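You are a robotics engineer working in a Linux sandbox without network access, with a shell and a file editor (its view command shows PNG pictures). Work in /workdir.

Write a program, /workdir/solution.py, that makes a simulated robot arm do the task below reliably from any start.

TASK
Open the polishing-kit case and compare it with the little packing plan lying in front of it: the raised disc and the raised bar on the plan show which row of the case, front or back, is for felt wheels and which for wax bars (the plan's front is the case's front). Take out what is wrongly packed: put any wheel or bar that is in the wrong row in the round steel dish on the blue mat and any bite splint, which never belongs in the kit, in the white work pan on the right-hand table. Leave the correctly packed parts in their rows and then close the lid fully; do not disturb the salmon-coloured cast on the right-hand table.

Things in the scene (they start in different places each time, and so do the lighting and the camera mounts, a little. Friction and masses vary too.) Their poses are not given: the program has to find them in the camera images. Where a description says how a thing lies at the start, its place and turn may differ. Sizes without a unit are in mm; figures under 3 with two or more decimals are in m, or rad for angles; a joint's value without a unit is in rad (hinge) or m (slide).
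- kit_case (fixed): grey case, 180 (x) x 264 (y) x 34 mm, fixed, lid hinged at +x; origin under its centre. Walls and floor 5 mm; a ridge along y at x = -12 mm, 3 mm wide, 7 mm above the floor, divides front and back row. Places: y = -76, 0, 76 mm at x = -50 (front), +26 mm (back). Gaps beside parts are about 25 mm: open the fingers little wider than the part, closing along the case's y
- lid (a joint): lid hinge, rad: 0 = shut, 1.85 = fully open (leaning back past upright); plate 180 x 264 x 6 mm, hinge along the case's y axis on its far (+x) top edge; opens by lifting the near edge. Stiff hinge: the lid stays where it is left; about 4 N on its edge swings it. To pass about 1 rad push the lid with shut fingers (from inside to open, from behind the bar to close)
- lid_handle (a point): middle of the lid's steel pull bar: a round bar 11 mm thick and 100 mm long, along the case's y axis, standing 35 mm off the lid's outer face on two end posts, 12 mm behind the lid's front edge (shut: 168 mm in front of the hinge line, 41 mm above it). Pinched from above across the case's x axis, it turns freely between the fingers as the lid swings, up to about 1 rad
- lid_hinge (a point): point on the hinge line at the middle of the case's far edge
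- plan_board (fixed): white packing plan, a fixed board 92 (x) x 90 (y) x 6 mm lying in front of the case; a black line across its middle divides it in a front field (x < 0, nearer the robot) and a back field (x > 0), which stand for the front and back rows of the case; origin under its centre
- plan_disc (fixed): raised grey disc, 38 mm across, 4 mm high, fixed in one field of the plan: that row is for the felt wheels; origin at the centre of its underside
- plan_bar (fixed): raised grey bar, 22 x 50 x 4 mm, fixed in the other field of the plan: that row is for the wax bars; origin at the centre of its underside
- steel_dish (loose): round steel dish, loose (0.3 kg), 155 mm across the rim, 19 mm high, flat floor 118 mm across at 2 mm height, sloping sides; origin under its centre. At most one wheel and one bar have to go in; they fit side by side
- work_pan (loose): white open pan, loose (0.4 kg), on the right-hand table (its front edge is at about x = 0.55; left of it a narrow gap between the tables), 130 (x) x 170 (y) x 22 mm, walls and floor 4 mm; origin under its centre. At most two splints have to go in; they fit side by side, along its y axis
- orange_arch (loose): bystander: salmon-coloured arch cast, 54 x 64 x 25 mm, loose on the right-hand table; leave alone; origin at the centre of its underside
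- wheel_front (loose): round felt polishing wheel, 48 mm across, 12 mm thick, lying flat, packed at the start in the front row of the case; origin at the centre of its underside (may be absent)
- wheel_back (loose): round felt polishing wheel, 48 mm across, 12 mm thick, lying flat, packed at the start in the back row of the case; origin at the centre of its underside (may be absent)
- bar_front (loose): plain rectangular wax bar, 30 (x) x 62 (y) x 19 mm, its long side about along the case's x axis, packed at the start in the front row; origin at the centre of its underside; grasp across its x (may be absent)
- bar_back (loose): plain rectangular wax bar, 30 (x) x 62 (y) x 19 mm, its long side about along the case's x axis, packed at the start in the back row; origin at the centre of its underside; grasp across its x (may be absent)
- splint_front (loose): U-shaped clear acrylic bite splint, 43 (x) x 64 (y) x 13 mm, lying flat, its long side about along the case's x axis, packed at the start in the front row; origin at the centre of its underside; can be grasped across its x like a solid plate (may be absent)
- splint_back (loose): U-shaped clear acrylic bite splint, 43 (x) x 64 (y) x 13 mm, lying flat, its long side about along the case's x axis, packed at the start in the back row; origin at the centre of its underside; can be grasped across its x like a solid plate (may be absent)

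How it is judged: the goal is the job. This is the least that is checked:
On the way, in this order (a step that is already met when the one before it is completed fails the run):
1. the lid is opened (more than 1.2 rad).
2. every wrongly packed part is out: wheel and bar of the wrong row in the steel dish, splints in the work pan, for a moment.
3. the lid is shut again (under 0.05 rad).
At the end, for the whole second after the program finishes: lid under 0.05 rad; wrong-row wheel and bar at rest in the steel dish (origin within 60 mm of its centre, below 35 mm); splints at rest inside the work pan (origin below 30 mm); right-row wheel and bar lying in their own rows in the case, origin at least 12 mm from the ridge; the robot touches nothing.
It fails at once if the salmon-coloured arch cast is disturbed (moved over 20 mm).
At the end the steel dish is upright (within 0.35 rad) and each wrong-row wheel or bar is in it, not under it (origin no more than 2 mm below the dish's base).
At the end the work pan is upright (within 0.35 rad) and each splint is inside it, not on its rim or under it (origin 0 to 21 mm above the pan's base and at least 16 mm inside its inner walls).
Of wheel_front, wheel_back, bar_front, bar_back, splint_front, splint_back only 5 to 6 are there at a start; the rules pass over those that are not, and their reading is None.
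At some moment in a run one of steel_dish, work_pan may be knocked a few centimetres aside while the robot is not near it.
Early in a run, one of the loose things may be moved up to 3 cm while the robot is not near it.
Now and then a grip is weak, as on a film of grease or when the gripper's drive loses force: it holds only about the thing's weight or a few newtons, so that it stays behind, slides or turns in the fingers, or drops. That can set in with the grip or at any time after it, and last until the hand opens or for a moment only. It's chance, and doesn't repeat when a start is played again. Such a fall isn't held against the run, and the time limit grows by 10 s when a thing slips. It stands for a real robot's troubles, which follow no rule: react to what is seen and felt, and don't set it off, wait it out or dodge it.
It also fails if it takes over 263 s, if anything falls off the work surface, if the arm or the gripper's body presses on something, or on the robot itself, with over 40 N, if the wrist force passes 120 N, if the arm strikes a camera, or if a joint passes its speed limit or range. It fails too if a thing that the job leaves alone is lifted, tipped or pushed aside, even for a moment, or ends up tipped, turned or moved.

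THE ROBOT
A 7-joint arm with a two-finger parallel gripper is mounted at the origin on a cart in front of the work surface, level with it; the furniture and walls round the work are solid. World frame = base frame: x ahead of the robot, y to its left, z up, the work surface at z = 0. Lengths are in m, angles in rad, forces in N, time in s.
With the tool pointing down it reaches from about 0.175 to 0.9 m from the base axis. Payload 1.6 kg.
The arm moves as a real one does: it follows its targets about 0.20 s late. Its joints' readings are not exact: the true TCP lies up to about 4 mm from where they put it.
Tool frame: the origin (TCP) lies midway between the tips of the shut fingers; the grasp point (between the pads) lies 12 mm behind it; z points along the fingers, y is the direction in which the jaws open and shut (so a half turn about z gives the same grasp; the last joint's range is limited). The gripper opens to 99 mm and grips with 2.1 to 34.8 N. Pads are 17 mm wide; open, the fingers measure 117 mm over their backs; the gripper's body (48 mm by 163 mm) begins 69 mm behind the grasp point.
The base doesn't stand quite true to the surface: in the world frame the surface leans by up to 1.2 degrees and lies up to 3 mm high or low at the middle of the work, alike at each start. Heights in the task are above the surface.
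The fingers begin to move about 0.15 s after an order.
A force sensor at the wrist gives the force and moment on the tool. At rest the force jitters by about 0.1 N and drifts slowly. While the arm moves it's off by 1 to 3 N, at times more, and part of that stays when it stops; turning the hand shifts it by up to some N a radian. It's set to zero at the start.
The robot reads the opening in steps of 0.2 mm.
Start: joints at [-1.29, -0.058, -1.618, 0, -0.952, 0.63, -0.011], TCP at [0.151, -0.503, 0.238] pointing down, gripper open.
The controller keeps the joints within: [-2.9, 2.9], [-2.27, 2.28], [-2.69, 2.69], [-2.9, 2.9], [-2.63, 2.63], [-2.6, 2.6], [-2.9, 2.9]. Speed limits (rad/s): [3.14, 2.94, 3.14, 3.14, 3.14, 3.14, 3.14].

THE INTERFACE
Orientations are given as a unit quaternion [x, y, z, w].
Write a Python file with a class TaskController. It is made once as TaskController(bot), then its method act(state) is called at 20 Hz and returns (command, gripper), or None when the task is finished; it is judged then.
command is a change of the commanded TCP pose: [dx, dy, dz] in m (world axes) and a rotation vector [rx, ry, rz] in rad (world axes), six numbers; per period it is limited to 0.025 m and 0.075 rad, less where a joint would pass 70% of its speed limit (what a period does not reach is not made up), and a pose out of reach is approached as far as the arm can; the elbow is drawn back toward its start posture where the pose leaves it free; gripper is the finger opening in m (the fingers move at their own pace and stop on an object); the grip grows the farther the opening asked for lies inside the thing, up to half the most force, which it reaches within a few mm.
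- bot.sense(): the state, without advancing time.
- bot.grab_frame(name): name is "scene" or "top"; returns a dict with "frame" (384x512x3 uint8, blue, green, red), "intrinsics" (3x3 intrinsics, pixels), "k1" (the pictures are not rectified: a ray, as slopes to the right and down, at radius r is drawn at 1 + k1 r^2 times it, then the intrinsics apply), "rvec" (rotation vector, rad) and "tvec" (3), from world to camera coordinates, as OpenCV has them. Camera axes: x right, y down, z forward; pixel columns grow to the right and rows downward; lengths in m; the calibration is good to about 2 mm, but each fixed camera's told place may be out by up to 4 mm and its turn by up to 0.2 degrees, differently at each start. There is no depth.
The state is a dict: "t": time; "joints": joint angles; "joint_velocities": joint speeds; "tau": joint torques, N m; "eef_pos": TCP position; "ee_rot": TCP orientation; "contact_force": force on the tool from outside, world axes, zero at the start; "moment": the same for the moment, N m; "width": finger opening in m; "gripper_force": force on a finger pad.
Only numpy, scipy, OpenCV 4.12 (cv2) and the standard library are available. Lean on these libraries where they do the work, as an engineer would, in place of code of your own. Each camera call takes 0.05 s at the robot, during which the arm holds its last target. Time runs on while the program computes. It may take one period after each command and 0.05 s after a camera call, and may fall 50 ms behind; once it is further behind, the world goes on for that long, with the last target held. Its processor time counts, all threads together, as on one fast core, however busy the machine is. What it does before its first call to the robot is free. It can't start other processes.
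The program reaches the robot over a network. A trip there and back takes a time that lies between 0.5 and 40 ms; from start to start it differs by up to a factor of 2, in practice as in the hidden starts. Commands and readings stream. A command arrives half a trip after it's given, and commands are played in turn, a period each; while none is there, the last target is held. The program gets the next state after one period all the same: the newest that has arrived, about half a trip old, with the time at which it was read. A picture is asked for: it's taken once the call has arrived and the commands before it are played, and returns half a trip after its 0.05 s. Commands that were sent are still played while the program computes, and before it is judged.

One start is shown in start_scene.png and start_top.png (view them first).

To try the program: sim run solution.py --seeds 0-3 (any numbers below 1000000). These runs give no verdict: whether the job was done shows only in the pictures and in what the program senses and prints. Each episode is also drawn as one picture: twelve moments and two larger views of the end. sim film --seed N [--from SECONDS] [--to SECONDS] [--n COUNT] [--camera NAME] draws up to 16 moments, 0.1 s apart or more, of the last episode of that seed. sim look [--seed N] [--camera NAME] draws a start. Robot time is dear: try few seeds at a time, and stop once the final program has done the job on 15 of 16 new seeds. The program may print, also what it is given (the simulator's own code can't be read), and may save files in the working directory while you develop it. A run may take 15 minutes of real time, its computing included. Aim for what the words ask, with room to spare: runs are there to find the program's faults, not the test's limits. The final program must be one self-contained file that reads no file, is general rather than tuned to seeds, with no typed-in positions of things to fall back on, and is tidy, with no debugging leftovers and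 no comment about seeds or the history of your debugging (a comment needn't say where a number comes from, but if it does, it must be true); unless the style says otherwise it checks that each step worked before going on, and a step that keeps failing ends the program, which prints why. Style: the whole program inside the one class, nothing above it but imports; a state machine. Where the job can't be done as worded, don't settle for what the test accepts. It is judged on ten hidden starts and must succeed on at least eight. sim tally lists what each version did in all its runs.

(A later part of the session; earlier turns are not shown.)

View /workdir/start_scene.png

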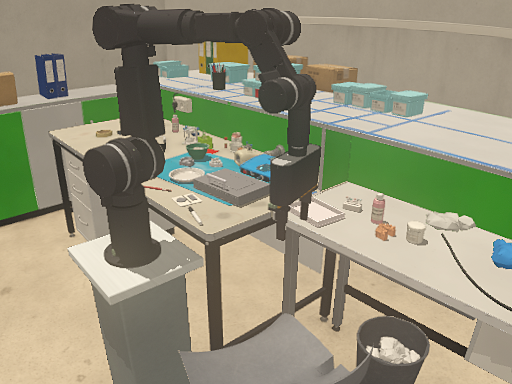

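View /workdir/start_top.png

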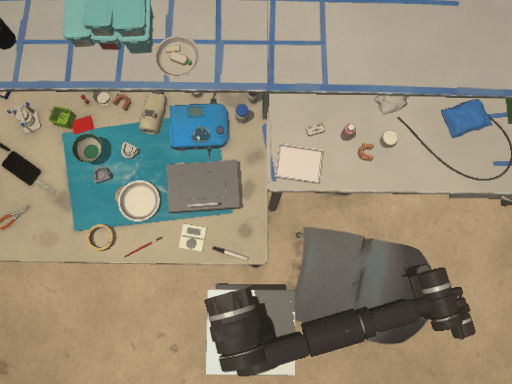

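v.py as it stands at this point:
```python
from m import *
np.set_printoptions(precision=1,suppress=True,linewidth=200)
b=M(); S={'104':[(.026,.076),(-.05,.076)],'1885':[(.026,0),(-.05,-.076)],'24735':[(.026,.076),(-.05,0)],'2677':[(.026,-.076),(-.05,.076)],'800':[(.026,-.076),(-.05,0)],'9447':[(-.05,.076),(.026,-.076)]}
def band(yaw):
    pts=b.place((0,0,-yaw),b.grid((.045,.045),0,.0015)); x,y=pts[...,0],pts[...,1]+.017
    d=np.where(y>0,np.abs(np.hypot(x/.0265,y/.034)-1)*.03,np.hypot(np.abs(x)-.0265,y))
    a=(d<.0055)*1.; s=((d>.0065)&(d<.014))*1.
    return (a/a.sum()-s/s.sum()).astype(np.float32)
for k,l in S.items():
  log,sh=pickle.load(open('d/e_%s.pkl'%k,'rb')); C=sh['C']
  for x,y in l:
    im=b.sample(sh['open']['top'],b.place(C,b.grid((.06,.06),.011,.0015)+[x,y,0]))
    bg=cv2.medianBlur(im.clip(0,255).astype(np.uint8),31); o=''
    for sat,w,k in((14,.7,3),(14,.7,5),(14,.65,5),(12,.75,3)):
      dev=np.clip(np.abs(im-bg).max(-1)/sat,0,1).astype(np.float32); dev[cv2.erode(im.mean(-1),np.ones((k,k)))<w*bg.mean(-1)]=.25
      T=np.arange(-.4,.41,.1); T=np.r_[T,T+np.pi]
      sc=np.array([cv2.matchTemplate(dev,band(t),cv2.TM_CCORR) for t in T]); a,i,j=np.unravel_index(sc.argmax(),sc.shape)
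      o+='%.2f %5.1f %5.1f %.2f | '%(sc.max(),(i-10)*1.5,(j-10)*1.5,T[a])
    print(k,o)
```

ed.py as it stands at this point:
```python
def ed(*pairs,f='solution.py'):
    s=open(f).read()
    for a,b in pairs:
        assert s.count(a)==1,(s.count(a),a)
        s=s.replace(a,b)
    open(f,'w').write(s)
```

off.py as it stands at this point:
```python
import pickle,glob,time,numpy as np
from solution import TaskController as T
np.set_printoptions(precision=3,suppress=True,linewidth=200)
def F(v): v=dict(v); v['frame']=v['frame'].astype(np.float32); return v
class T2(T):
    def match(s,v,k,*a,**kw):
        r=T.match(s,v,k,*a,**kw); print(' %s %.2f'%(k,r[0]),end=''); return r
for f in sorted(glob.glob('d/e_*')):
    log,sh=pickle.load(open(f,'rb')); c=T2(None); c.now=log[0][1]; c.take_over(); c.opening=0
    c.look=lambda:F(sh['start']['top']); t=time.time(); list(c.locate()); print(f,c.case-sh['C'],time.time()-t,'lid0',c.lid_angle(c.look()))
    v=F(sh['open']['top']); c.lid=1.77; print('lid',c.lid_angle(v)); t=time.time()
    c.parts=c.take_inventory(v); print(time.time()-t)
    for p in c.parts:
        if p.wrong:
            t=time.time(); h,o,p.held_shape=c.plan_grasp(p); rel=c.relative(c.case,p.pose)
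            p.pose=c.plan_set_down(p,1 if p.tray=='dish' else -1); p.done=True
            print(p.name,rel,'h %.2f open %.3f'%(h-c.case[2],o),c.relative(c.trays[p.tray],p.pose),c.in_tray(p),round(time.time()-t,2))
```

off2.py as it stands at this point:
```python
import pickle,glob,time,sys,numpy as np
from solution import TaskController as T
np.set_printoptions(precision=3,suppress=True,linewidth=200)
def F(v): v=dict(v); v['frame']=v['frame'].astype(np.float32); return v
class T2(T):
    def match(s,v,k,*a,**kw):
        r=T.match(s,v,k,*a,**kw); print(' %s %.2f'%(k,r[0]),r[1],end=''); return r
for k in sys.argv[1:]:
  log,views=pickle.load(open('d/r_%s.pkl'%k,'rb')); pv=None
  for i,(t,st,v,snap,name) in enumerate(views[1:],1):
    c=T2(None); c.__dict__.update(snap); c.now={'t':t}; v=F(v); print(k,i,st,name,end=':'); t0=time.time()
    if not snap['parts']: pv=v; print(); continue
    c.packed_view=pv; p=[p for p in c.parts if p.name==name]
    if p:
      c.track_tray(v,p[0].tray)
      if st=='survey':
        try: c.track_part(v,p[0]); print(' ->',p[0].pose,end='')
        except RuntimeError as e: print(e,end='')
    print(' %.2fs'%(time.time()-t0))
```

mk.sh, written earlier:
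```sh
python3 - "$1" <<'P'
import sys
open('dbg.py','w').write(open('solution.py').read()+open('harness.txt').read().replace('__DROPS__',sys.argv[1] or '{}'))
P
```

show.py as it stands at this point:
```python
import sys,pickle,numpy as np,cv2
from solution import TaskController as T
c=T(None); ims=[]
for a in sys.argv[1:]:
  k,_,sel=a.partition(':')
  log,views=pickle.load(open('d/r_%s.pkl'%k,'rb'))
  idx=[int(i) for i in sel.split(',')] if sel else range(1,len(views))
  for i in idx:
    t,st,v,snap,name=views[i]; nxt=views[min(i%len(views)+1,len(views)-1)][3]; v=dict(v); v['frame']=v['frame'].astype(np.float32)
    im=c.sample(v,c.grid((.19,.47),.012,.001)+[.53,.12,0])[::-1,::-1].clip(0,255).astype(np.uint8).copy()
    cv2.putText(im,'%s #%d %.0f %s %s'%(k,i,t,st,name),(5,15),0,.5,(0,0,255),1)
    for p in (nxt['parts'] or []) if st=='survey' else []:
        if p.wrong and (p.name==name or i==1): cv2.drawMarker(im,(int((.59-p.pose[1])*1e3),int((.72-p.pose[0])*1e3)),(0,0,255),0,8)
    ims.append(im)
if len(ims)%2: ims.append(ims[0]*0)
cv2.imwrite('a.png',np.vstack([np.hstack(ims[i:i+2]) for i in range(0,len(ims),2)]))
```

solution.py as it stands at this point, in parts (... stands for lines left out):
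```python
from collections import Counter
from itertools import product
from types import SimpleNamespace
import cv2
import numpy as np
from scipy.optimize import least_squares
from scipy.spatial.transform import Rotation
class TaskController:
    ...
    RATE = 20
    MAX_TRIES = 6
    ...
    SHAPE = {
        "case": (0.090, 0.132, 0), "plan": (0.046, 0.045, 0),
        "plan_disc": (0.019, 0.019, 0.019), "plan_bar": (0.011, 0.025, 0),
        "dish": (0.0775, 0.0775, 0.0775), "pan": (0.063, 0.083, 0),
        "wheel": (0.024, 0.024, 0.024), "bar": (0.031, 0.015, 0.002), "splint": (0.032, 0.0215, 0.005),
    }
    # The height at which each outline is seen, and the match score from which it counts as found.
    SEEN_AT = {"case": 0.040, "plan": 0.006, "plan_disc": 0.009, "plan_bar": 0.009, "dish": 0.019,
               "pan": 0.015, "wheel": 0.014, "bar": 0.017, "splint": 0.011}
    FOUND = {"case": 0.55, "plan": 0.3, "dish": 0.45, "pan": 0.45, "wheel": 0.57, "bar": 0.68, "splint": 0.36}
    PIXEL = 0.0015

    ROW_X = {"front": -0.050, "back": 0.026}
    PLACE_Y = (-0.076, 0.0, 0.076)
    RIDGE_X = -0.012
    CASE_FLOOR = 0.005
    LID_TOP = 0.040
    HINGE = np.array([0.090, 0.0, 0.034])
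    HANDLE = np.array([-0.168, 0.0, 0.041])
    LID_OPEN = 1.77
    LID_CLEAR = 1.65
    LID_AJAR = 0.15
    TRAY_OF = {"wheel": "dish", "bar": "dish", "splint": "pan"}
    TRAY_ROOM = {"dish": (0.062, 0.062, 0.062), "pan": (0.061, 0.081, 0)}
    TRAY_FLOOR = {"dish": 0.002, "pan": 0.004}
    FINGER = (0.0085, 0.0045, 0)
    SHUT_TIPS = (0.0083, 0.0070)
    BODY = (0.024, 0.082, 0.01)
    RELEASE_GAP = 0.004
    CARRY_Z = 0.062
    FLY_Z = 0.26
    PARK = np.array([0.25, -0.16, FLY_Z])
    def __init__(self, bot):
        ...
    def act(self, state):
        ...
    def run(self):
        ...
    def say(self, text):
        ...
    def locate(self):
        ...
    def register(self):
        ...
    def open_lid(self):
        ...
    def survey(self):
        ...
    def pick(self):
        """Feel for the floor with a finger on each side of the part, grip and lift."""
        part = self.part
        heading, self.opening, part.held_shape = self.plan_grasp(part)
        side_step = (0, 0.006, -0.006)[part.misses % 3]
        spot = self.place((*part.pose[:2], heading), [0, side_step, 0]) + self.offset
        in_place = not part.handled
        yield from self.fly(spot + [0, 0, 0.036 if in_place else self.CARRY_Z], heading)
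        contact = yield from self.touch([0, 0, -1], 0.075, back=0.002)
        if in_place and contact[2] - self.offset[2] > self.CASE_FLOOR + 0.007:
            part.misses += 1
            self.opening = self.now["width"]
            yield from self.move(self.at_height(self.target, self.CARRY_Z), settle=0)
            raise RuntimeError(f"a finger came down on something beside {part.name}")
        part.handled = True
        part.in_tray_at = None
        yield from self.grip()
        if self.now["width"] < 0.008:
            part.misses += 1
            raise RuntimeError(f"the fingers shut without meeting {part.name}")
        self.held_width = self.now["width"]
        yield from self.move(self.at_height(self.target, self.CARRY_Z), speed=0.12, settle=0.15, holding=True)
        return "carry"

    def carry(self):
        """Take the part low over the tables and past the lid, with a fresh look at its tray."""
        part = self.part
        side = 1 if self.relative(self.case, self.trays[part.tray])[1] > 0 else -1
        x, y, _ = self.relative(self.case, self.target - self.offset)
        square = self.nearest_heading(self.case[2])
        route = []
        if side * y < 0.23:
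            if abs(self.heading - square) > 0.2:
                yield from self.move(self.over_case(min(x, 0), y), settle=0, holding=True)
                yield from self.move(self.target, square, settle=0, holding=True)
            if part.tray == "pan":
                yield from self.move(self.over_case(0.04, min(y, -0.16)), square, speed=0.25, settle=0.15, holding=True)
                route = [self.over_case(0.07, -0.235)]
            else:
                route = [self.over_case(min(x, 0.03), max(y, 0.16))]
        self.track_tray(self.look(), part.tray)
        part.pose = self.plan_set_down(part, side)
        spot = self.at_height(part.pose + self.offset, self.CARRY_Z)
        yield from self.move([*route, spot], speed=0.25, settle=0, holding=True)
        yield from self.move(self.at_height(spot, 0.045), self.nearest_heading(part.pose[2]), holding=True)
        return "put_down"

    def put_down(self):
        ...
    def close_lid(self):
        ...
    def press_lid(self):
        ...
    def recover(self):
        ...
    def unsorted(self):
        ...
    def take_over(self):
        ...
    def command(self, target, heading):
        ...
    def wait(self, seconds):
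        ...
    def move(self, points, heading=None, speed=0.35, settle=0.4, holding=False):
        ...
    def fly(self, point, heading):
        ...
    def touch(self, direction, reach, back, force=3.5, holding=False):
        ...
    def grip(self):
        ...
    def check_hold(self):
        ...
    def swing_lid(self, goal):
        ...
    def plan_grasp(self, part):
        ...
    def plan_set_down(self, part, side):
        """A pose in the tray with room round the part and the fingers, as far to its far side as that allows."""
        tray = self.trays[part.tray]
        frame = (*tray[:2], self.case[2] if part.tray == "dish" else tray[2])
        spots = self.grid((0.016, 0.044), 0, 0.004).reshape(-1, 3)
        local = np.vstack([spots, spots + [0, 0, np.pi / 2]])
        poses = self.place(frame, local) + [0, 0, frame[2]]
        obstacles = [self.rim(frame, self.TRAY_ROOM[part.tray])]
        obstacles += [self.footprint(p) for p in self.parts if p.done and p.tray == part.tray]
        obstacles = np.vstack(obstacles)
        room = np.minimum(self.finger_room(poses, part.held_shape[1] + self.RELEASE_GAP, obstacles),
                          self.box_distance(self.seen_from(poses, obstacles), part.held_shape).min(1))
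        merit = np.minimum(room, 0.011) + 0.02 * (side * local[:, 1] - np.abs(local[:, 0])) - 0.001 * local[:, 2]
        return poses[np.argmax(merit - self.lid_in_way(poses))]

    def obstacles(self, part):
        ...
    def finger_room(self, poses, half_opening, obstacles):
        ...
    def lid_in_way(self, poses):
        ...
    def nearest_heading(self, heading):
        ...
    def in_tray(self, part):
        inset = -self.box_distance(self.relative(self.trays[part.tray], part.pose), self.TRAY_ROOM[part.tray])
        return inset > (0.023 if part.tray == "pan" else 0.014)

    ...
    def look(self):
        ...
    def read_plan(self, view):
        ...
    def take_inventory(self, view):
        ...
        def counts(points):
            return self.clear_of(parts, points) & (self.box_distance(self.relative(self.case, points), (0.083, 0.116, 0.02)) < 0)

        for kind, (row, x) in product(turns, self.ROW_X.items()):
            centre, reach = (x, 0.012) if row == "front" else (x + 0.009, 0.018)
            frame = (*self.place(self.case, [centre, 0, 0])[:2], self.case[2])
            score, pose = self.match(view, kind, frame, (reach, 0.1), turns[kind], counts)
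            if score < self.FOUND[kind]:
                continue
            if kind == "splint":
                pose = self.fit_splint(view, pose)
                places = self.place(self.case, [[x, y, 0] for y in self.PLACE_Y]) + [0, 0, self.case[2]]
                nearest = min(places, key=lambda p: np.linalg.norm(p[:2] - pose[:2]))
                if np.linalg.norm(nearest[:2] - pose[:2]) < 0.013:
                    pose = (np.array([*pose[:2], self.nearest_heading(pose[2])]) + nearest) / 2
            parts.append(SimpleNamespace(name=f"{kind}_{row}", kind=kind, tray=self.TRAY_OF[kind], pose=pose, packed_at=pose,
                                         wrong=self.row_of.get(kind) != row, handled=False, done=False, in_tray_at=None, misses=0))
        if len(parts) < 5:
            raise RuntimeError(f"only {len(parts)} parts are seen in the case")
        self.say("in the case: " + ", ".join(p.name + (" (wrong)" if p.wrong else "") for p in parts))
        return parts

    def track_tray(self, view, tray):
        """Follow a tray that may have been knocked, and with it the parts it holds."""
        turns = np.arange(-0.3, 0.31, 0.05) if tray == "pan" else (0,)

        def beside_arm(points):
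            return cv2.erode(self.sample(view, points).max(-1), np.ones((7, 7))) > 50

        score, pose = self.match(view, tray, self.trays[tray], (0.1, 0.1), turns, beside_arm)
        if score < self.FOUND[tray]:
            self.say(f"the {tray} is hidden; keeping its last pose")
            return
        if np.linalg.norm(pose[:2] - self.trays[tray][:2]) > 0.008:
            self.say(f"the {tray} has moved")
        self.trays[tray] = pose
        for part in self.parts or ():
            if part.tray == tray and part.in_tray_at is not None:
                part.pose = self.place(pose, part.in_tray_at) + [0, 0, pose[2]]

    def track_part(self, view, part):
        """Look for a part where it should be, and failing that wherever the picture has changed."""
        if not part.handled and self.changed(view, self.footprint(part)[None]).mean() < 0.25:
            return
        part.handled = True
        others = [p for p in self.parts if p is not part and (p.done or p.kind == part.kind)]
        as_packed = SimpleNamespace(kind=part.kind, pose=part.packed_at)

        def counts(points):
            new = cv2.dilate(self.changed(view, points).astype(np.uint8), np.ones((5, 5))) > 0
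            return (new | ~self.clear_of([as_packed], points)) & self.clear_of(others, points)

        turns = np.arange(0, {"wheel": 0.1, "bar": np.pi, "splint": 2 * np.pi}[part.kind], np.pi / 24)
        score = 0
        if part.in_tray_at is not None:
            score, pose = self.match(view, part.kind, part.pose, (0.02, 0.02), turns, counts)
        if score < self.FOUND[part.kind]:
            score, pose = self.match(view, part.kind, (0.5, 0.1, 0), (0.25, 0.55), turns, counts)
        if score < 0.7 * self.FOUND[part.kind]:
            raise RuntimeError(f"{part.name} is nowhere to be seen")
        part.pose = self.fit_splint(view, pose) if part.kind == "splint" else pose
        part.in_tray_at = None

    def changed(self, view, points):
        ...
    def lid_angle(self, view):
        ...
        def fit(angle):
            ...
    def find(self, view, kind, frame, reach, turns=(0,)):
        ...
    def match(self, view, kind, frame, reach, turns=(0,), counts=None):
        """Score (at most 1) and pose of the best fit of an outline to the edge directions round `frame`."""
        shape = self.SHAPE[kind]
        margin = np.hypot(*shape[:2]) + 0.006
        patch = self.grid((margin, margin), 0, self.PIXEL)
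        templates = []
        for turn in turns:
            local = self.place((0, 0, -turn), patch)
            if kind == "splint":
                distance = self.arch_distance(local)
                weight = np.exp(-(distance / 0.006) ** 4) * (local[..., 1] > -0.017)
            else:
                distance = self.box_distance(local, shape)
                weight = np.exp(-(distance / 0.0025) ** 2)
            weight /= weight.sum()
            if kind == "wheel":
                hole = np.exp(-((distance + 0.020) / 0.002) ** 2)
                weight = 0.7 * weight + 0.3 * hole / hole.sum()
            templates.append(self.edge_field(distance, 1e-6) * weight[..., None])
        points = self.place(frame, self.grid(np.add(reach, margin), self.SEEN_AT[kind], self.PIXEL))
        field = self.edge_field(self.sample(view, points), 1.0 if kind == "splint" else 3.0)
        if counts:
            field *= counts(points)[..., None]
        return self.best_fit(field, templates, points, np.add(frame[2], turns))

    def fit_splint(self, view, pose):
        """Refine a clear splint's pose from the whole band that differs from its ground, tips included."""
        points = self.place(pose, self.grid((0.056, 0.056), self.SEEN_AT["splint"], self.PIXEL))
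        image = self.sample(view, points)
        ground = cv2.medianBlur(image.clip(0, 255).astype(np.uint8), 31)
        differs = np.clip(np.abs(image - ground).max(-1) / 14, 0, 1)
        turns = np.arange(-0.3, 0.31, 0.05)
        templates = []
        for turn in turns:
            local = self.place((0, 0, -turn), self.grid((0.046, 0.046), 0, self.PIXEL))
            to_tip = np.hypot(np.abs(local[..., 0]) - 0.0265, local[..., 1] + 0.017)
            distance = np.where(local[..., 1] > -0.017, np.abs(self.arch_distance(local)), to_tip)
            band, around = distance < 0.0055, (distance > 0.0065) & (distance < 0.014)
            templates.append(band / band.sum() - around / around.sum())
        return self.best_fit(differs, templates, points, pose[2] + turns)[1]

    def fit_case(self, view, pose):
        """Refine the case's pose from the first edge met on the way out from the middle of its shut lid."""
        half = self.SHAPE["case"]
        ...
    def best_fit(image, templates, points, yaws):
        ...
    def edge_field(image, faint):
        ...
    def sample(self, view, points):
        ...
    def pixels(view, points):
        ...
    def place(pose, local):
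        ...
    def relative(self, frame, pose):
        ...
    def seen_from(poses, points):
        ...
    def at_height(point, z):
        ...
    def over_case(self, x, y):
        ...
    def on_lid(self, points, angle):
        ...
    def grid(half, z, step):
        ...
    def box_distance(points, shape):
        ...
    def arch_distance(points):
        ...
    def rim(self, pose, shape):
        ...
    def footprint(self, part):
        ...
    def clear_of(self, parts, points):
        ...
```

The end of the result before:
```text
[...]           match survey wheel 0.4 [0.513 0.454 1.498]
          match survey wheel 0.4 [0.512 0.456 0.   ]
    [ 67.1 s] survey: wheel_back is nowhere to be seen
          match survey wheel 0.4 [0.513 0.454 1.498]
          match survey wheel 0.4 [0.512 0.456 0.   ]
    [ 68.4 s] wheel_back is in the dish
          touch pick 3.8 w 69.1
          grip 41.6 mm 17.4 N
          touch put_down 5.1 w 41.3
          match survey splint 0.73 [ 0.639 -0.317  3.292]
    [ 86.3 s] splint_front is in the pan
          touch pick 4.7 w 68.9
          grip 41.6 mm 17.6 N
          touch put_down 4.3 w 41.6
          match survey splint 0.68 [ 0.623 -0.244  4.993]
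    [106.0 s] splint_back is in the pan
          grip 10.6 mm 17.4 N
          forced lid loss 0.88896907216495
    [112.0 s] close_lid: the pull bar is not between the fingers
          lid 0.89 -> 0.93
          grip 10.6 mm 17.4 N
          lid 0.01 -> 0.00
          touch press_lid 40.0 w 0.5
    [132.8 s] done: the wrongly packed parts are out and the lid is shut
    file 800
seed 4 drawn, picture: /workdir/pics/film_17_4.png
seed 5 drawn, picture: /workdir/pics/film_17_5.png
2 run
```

```bash
cd /workdir; python3 show.py 104:4,5,6,9,10 800:4,6,12
```

View /workdir/a.png

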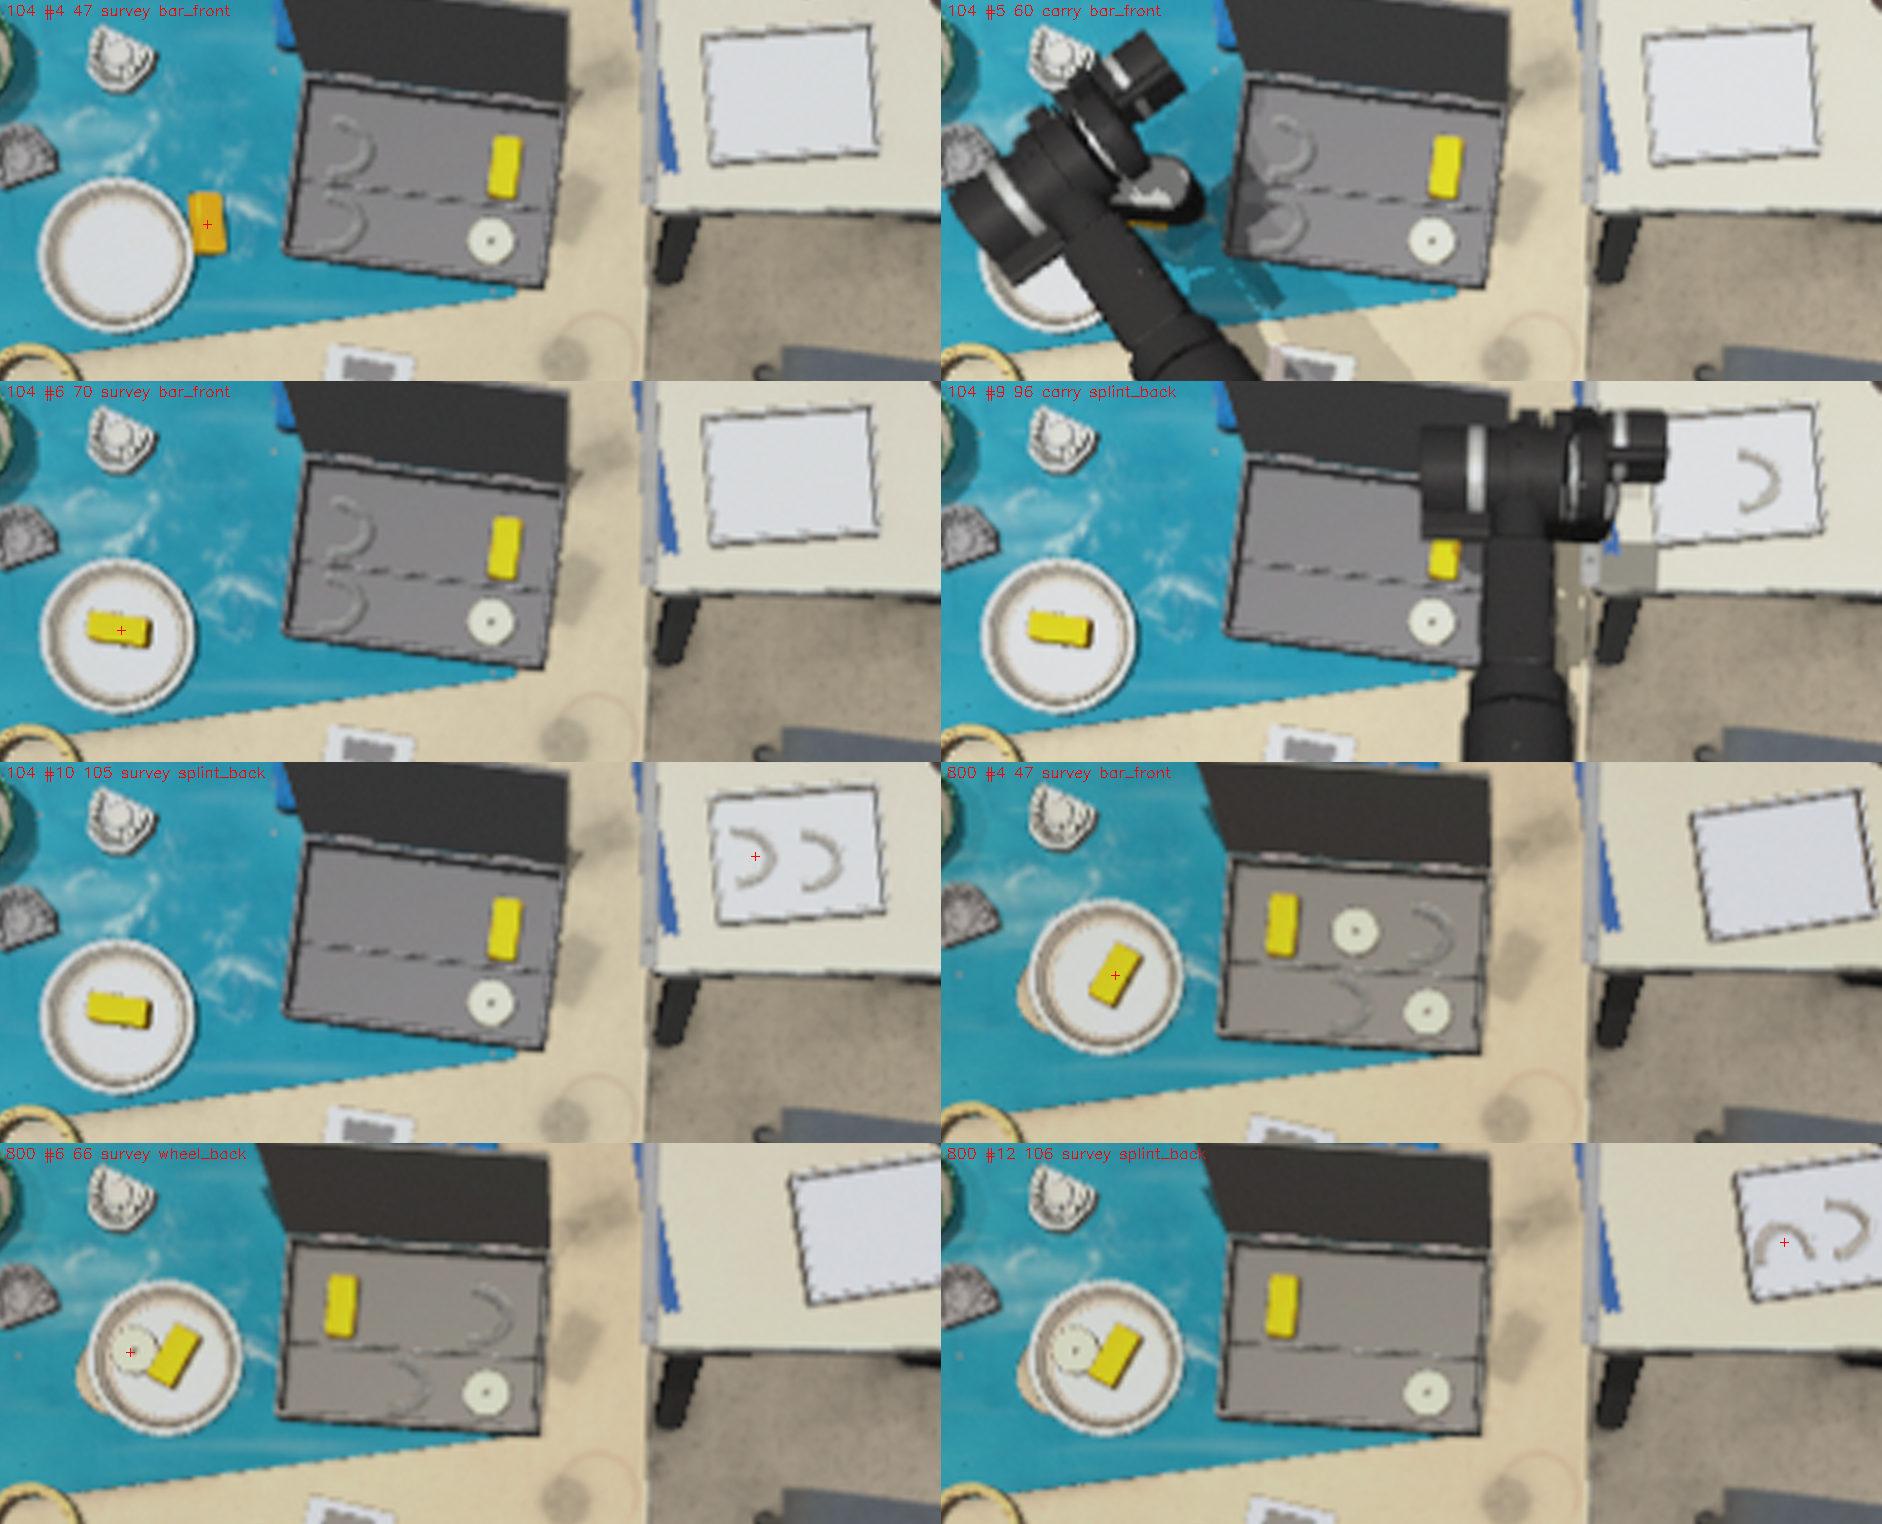

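```bash
cd /workdir; cat > v.py <<'E'
import pickle,numpy as np,cv2
from solution import TaskController as T
c=T(None); ims=[]
for k,i,p in(('800',6,(.513,.456)),('2677',5,(.479,.438))):
    v=dict(pickle.load(open('d/r_%s.pkl'%k,'rb'))[1][i][2]); v['frame']=v['frame'].astype(np.float32)
    im=c.sample(v,c.grid((.045,.045),.014,.0002)+[*p,0]).clip(0,255).astype(np.uint8).copy(); cv2.circle(im,(225,225),120,(0,0,255)); cv2.circle(im,(225,225),20,(0,0,255)); ims.append(im)
    pts=c.grid((.05,.05),.014,.0015)+[*p,0]; patch=c.grid((.03,.03),0,.0015); r=np.linalg.norm(patch,axis=-1)
    for faint in(3,1.5):
      f=c.edge_field(c.sample(v,pts),faint); o=''
      for R,w in((.003,.002),(.004,.002),(.02,.0025),(.022,.0025),(.024,.0025),(.023,.004)):
        W=np.exp(-((r-R)/w)**2); W/=W.sum()
        s,q=c.best_fit(f,[c.edge_field(r,1e-6)*W[...,None]],pts,[0]); o+='%.2f %s | '%(s,((q[:2]-p)*1e3).round(1))
      print(o)
cv2.imwrite('a.png',np.hstack(ims))
E
python3 v.py
```

View /workdir/a.png

```text
0.83 [0. 0.] | 0.80 [0. 0.] | 0.55 [-1.5  0. ] | 0.50 [-3.  0.] | 0.53 [4.5 0. ] | 0.46 [3. 0.] | 
0.84 [0. 0.] | 0.82 [0. 0.] | 0.57 [-1.5  0. ] | 0.52 [-4.5  0. ] | 0.55 [4.5 0. ] | 0.49 [4.5 0. ] | 
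0.92 [ 0.  -1.5] | 0.87 [ 0.  -1.5] | 0.52 [-1.5 -3. ] | 0.43 [-6. -3.] | 0.46 [-3.   1.5] | 0.40 [-4.5  0. ] | 
0.93 [ 0.  -1.5] | 0.88 [ 0.  -1.5] | 0.54 [-1.5 -3. ] | 0.45 [-3.   1.5] | 0.49 [-3.   1.5] | 0.43 [-4.5  0. ] |
```

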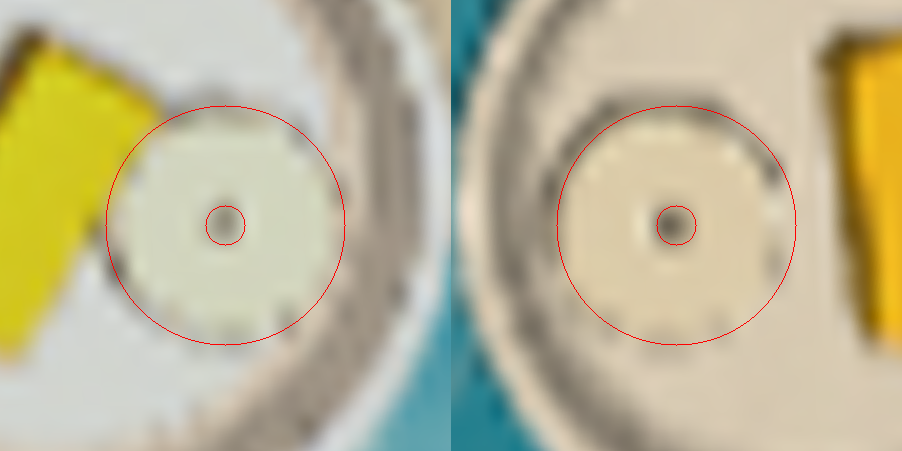

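```bash
cd /workdir; python3 - <<'E'
from ed import ed
s=open('solution.py').read()
cut=lambda a,b:s[s.index(a):s.index(b)]
ed((cut('        templates = []\n        for turn in turns:\n            local = self.place((0, 0, -turn), patch)','        points = self.place(frame, self.grid(np.add(reach'),
'''        templates = []
        for turn in turns:
            local = self.place((0, 0, -turn), patch)
            distance = self.arch_distance(local) if kind == "splint" else self.box_distance(local, shape)
            if kind == "splint":
                bands = [np.exp(-(distance / 0.006) ** 4) * (local[..., 1] > -0.017)]
            elif kind == "wheel":  # its rim and its centre hole
                bands = [np.exp(-((distance + inset) / 0.0022) ** 2) for inset in (0.0015, 0.0205)]
            else:
                bands = [np.exp(-(distance / 0.0025) ** 2)]
            weight = np.mean([band / band.sum() for band in bands], axis=0)
            templates.append(self.edge_field(distance, 1e-6) * weight[..., None])
'''),
(cut('        route = []\n        if side * y','        yield from self.move([*route, spot]'),
'''        self.track_tray(self.look(), part.tray, least=0.012)
        part.pose = self.plan_set_down(part, side)
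        spot = self.at_height(part.pose + self.offset, self.CARRY_Z)
        route = []
        if side * y < 0.23:
            if abs(self.heading - square) > 0.2:
                yield from self.move(self.over_case(min(x, 0), y), settle=0, holding=True)
                yield from self.move(self.target, square, settle=0, holding=True)
            if part.tray == "pan":
                route = [self.over_case(0.04, min(y, -0.16)), self.over_case(0.065, -0.235)]
            else:
                route = [self.over_case(min(x, 0.03), max(y, 0.16))]
'''),
('def track_tray(self, view, tray):\n        """Follow a tray that may have been knocked, and with it the parts it holds."""','def track_tray(self, view, tray, least=0.0):\n        """Follow a tray that has been knocked by more than `least`, and with it the parts it holds."""'),
('''        if np.linalg.norm(pose[:2] - self.trays[tray][:2]) > 0.008:
            self.say(f"the {tray} has moved")
''','''        shift = np.linalg.norm(pose[:2] - self.trays[tray][:2])
        if shift < least:
            return
        if shift > 0.012:
            self.say(f"the {tray} has moved by {1000 * shift:.0f} mm")
'''),
('''        spots = self.grid((0.016, 0.044), 0, 0.004).reshape(-1, 3)
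        local = np.vstack([spots, spots + [0, 0, np.pi / 2]])
''','''        spots = self.grid((0.04, 0.044), 0, 0.004).reshape(-1, 3)
        turns = (0, np.pi / 4, np.pi / 2, -np.pi / 4) if part.tray == "dish" else (0,)
        local = np.vstack([spots + [0, 0, turn] for turn in turns])
'''),
('0.001 * local[:, 2]','0.001 * np.abs(local[:, 2])'),
('else 0.014)','else 0.011)'),
('''        score = 0
        if part.in_tray_at is not None:
            score, pose = self.match(view, part.kind, part.pose, (0.02, 0.02), turns, counts)
        if score < self.FOUND[part.kind]:
            score, pose = self.match(view, part.kind, (0.5, 0.1, 0), (0.25, 0.55), turns, counts)
        if score < 0.7 * self.FOUND[part.kind]:
''','''        enough = self.FOUND_AGAIN[part.kind]
        score = 0
        if part.in_tray_at is not None:
            score, pose = self.match(view, part.kind, part.pose, (0.02, 0.02), turns, counts)
        if score < enough + 0.05:
            score, pose = self.match(view, part.kind, (0.5, 0.1, 0), (0.25, 0.55), turns, counts)
        if score < enough:
'''),
('''    PIXEL = 0.0015
''','''    FOUND_AGAIN = {"wheel": 0.35, "bar": 0.4, "splint": 0.27}
    PIXEL = 0.0015
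'''),
('''            raise RuntimeError(f"the fingers shut without''','''            if part.kind == "splint" and part.misses >= 3 and not part.felt and len(self.parts) == 6:
                self.parts = [p for p in self.parts if p is not part]
                self.part = None
                raise RuntimeError(f"what looked like {part.name} is an empty place")
            raise RuntimeError(f"the fingers shut without'''),
('''        self.held_width = self.now["width"]
''','''        part.felt = True
        self.held_width = self.now["width"]
'''),
('handled=False, done=False, in_tray_at=None, misses=0))','handled=False, felt=False, done=False,\n                                         in_tray_at=None, misses=0))'),
)
E
python3 off.py | grep -v 'plan\|lid'; python3 off2.py 2677 800 | grep wheel
sh mk.sh "{('c',1):lambda p,t:t>.05,('c',3):lambda p,t:p[1]>.14,('c',5):lambda p,t:p[1]<-.13,('c',7):lambda p,t:t>.6,('c',8):lambda p,t:p[1]<-.21}"; sim run dbg.py --seeds 2,6
```

```text
 bar 0.88 bar 0.91 wheel 0.92 wheel 0.27 splint 0.65 splint 0.52[  0.0 s] in the case: bar_front (wrong), bar_back, wheel_front, splint_front (wrong), splint_back (wrong)
0.1505870819091797
bar_front [-0.049 -0.002 -0.   ] h -0.00 open 0.054 [ 0.002  0.02  -0.124] True 0.07
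splint_front [-0.052  0.073  0.1  ] h 0.10 open 0.069 [ 0.    -0.032  0.   ] True 0.03
splint_back [ 0.025  0.076 -0.025] h -0.02 open 0.067 [0.    0.036 0.   ] True 0.05
 bar 0.31 bar 0.91 wheel 0.90 wheel 0.89 splint 0.45 splint 0.52[  0.0 s] in the case: bar_back (wrong), wheel_front (wrong), wheel_back, splint_front (wrong), splint_back (wrong)
0.16650128364562988
bar_back [0.024 0.076 0.05 ] h 0.05 open 0.056 [-0.001  0.02   0.027] True 0.07
wheel_front [-0.05   0.076  0.   ] h -0.00 open 0.066 [ 0.001 -0.028  1.597] True 0.16
splint_front [-0.05  -0.077  0.05 ] h 0.05 open 0.067 [-0.    -0.032  0.   ] True 0.03
splint_back [ 0.025  0.    -0.   ] h -0.00 open 0.067 [-0.     0.036  0.   ] True 0.05
 bar 0.87 bar 0.88 wheel 0.92 wheel 0.91 splint 0.51 splint 0.65[  0.0 s] in the case: bar_front, bar_back (wrong), wheel_front (wrong), wheel_back, splint_front (wrong), splint_back (wrong)
0.17796015739440918
bar_back [ 0.026 -0.073  0.05 ] h 0.05 open 0.056 [ 0.001  0.02  -0.034] True 0.07
wheel_front [-0.05  -0.076  0.   ] h -0.00 open 0.066 [-0.001 -0.028  1.536] True 0.15
splint_front [-0.052 -0.001  0.05 ] h 0.05 open 0.069 [-0.    -0.032  0.   ] True 0.04
splint_back [ 0.025  0.076 -0.05 ] h -0.05 open 0.067 [-0.     0.036  0.   ] True 0.06
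 bar 0.87 bar 0.91 wheel 0.93 wheel 0.91 splint 0.56 splint 0.67[  0.0 s] in the case: bar_front (wrong), bar_back, wheel_front, wheel_back (wrong), splint_front (wrong), splint_back (wrong)
0.1687014102935791
bar_front [-0.05  -0.001 -0.   ] h -0.00 open 0.056 [-0.003  0.02   0.138] True 0.08
wheel_back [0.025 0.003 0.   ] h -0.00 open 0.070 [ 0.004 -0.028  1.708] True 0.16
splint_front [-0.048  0.079 -0.   ] h -0.00 open 0.065 [ 0.    -0.032  0.   ] True 0.04
splint_back [ 0.028 -0.075 -0.   ] h -0.00 open 0.069 [-0.     0.036  0.   ] True 0.05
 bar 0.88 bar 0.89 wheel 0.89 wheel 0.93 splint 0.51 splint 0.59[  0.0 s] in the case: bar_front (wrong), bar_back, wheel_front, wheel_back (wrong), splint_front (wrong), splint_back (wrong)
0.16976118087768555
bar_front [-0.05   0.075  0.05 ] h 0.05 open 0.056 [ 0.001  0.02  -0.065] True 0.07
wheel_back [0.025 0.    0.   ] h 0.00 open 0.072 [-0.002 -0.028  1.505] True 0.14
splint_front [-0.053  0.    -0.05 ] h -0.05 open 0.069 [ 0.    -0.032  0.   ] True 0.03
splint_back [ 0.025 -0.076 -0.   ] h -0.00 open 0.067 [0.    0.036 0.   ] True 0.05
 bar 0.88 bar 0.90 wheel 0.92 wheel 0.90 splint 0.71 splint 0.32[  0.0 s] in the case: bar_front (wrong), bar_back, wheel_front, wheel_back (wrong), splint_front (wrong)
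0.17284679412841797
bar_front [-0.049 -0.075 -0.   ] h -0.00 open 0.056 [ 0.002  0.02  -0.121] True 0.07
wheel_back [0.026 0.075 0.   ] h -0.00 open 0.066 [-0.003 -0.028  1.449] True 0.15
splint_front [-0.051  0.072 -0.15 ] h -0.15 open 0.065 [ 0.    -0.032  0.   ] True 0.03
2677 4 carry wheel_back: dish 0.91 [0.474 0.47  0.   ] 0.03s
2677 5 survey wheel_back: dish 0.91 [0.474 0.47  0.   ] wheel 0.63 [0.479 0.437 1.702] -> [0.479 0.437 1.702] 0.04s
800 5 carry wheel_back: dish 0.87 [0.504 0.423 0.   ] 0.03s
800 6 survey wheel_back: dish 0.87 [0.504 0.423 0.   ] wheel 0.52 [0.513 0.456 1.498] -> [0.513 0.456 1.498] 0.04s
800 7 survey wheel_back: dish 0.87 [0.504 0.423 0.   ] wheel 0.52 [0.513 0.456 1.498] -> [0.513 0.456 1.498] 0.04s
800 8 survey wheel_back: dish 0.87 [0.504 0.423 0.   ] wheel 0.52 [0.513 0.456 1.498] -> [0.513 0.456 1.498] 0.04s
seed 2: ran (157.79 s, 4.69 s of it while the program computed)
  peaks (forces smoothed over 0.04 s; joint_speed as a share of its limit): {'wrist_N': 37.15, 'joint_speed': 0.54}
  printed:
    [  0.1 s] plan: wheels front, bars back
          grip 10.6 mm 17.4 N
          lid 1.77 -> 1.74
    [ 26.2 s] in the case: bar_front (wrong), bar_back, wheel_front, wheel_back (wrong), splint_front (wrong)
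          touch pick 4.5 w 56.1
          grip 30.3 mm 17.3 N
          forced drop [0.457 0.131 0.061]
    [ 34.0 s] carry: bar_front slipped out of the fingers
          match survey bar 0.71 [0.452 0.096 3.011]
          touch pick 4.3 w 56.1
          grip 23.6 mm 17.4 N
    [ 45.7 s] pick: the hand ran into something
          match survey bar 0.51 [0.452 0.09  0.   ]
          touch pick 4.3 w 56.1
          grip 25.1 mm 17.0 N
          touch put_down 2.3 w 18.7
    [ 69.3 s] the pan has moved by 46 mm
          match survey bar 0.71 [ 0.477  0.493 -0.12 ]
    [ 69.3 s] bar_front is in the dish
          touch pick 3.3 w 67.9
          grip 44.0 mm 17.4 N
          forced drop [0.555 0.341 0.062]
    [ 78.4 s] carry: wheel_back slipped out of the fingers
          match survey wheel 0.88 [0.526 0.391 0.   ]
          touch pick -3.0 w 74.0
          grip 43.5 mm 17.4 N
          match carry dish 0.4 [0.474 0.479 0.   ]
    [ 92.3 s] the dish is hidden; keeping its last pose
          touch put_down -0.1 w 43.5
          match survey wheel 0.61 [0.471 0.444 1.451]
    [104.7 s] wheel_back is in the dish
          touch pick 3.1 w 64.9
          grip 41.8 mm 17.1 N
          forced drop [0.529 0.059 0.062]
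    [114.6 s] carry: splint_front slipped out of the fingers
          match survey splint 0.63 [ 0.55  -0.024  2.88 ]
          touch pick -1.6 w 68.9
          grip 41.8 mm 17.1 N
          match carry pan 0.44 [ 0.599 -0.21   0.15 ]
    [127.5 s] the pan is hidden; keeping its last pose
          touch put_down 5.3 w 41.8
          match survey splint 0.7 [ 0.608 -0.25   3.292]
    [136.8 s] splint_front is in the pan
          grip 10.6 mm 17.4 N
          lid 0.01 -> 0.00
          touch press_lid 40.0 w 0.5
    [156.5 s] done: the wrongly packed parts are out and the lid is shut
    file 9447
seed 6: ran (201.27 s, 13.11 s of it while the program computed)
  peaks (forces smoothed over 0.04 s; joint_speed as a share of its limit): {'wrist_N': 25.11, 'joint_speed': 0.51}
  printed:
    [  0.1 s] plan: wheels back, bars front
          grip 10.6 mm 17.4 N
          lid 1.77 -> 1.74
    [ 26.8 s] the dish has moved by 60 mm
    [ 26.8 s] in the case: bar_front, bar_back (wrong), wheel_front (wrong), wheel_back, splint_front (wrong), splint_back (wrong)
          touch pick 4.6 w 56.1
          grip 30.3 mm 17.3 N
          forced drop [0.541 0.069 0.061]
    [ 34.6 s] carry: bar_back slipped out of the fingers
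          match survey bar 0.86 [0.544 0.088 3.011]
          touch pick 4.3 w 37.9
          grip 30.5 mm 17.1 N
          touch put_down -0.9 w 30.5
          match survey bar 0.86 [ 0.507  0.478 -0.035]
    [ 58.5 s] bar_back is in the dish
          touch pick 4.6 w 65.9
          grip 44.0 mm 17.4 N
          forced drop [0.474 0.296 0.062]
    [ 67.7 s] carry: wheel_front slipped out of the fingers
          match survey wheel 0.92 [0.488 0.354 0.   ]
          touch pick -3.1 w 74.0
          grip 43.5 mm 17.3 N
          match carry dish 0.34 [0.507 0.464 0.   ]
    [ 81.6 s] the dish is hidden; keeping its last pose
          touch put_down -0.4 w 43.5
          match survey wheel 0.66 [0.507 0.432 1.535]
    [ 94.3 s] wheel_front is in the dish
          touch pick 3.8 w 68.9
          grip 41.6 mm 17.1 N
          forced drop [0.537 0.011 0.062]
    [103.3 s] carry: splint_front slipped out of the fingers
          match survey splint 0.65 [ 0.552 -0.047  2.88 ]
          touch pick -2.0 w 68.9
          grip 41.6 mm 17.3 N
          touch put_down 5.6 w 41.6
          match survey splint 0.68 [ 0.624 -0.33   3.042]
    [126.1 s] splint_front is in the pan
          touch pick 3.1 w 66.9
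          grip 41.3 mm 17.3 N
          forced drop [0.546 0.202 0.062]
    [134.9 s] carry: splint_back slipped out of the fingers
          match survey splint 0.62 [0.546 0.184 3.142]
          touch pick 15.0 w 63.0
          grip 0.5 mm 0.0 N
    [146.3 s] pick: the fingers shut without meeting splint_back
          match survey splint 0.63 [0.545 0.184 3.142]
          touch pick 14.9 w 68.9
          grip 0.5 mm 0.0 N
    [158.6 s] pick: the fingers shut without meeting splint_back
          match survey splint 0.68 [0.539 0.138 2.487]
          touch pick 14.7 w 64.9
          grip 0.5 mm 0.0 N
    [170.7 s] pick: the fingers shut without meeting splint_back
          match survey splint 0.67 [0.538 0.144 1.44 ]
          touch pick 15.9 w 90.0
          grip 0.5 mm 0.0 N
    [182.6 s] pick: the fingers shut without meeting splint_back
          match survey splint 0.67 [0.538 0.144 1.44 ]
          touch pick 15.5 w 90.0
          grip 0.5 mm 0.0 N
    [194.8 s] pick: the fingers shut without meeting splint_back
          match survey splint 0.66 [0.54  0.136 2.749]
    [198.3 s] giving up after 6 tries at pick; last trouble: pick: the fingers shut without meeting splint_back
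    file 24735
seed 2 drawn, picture: /workdir/pics/film_19_2.png
seed 6 drawn, picture: /workdir/pics/film_19_6.png
2 run
```

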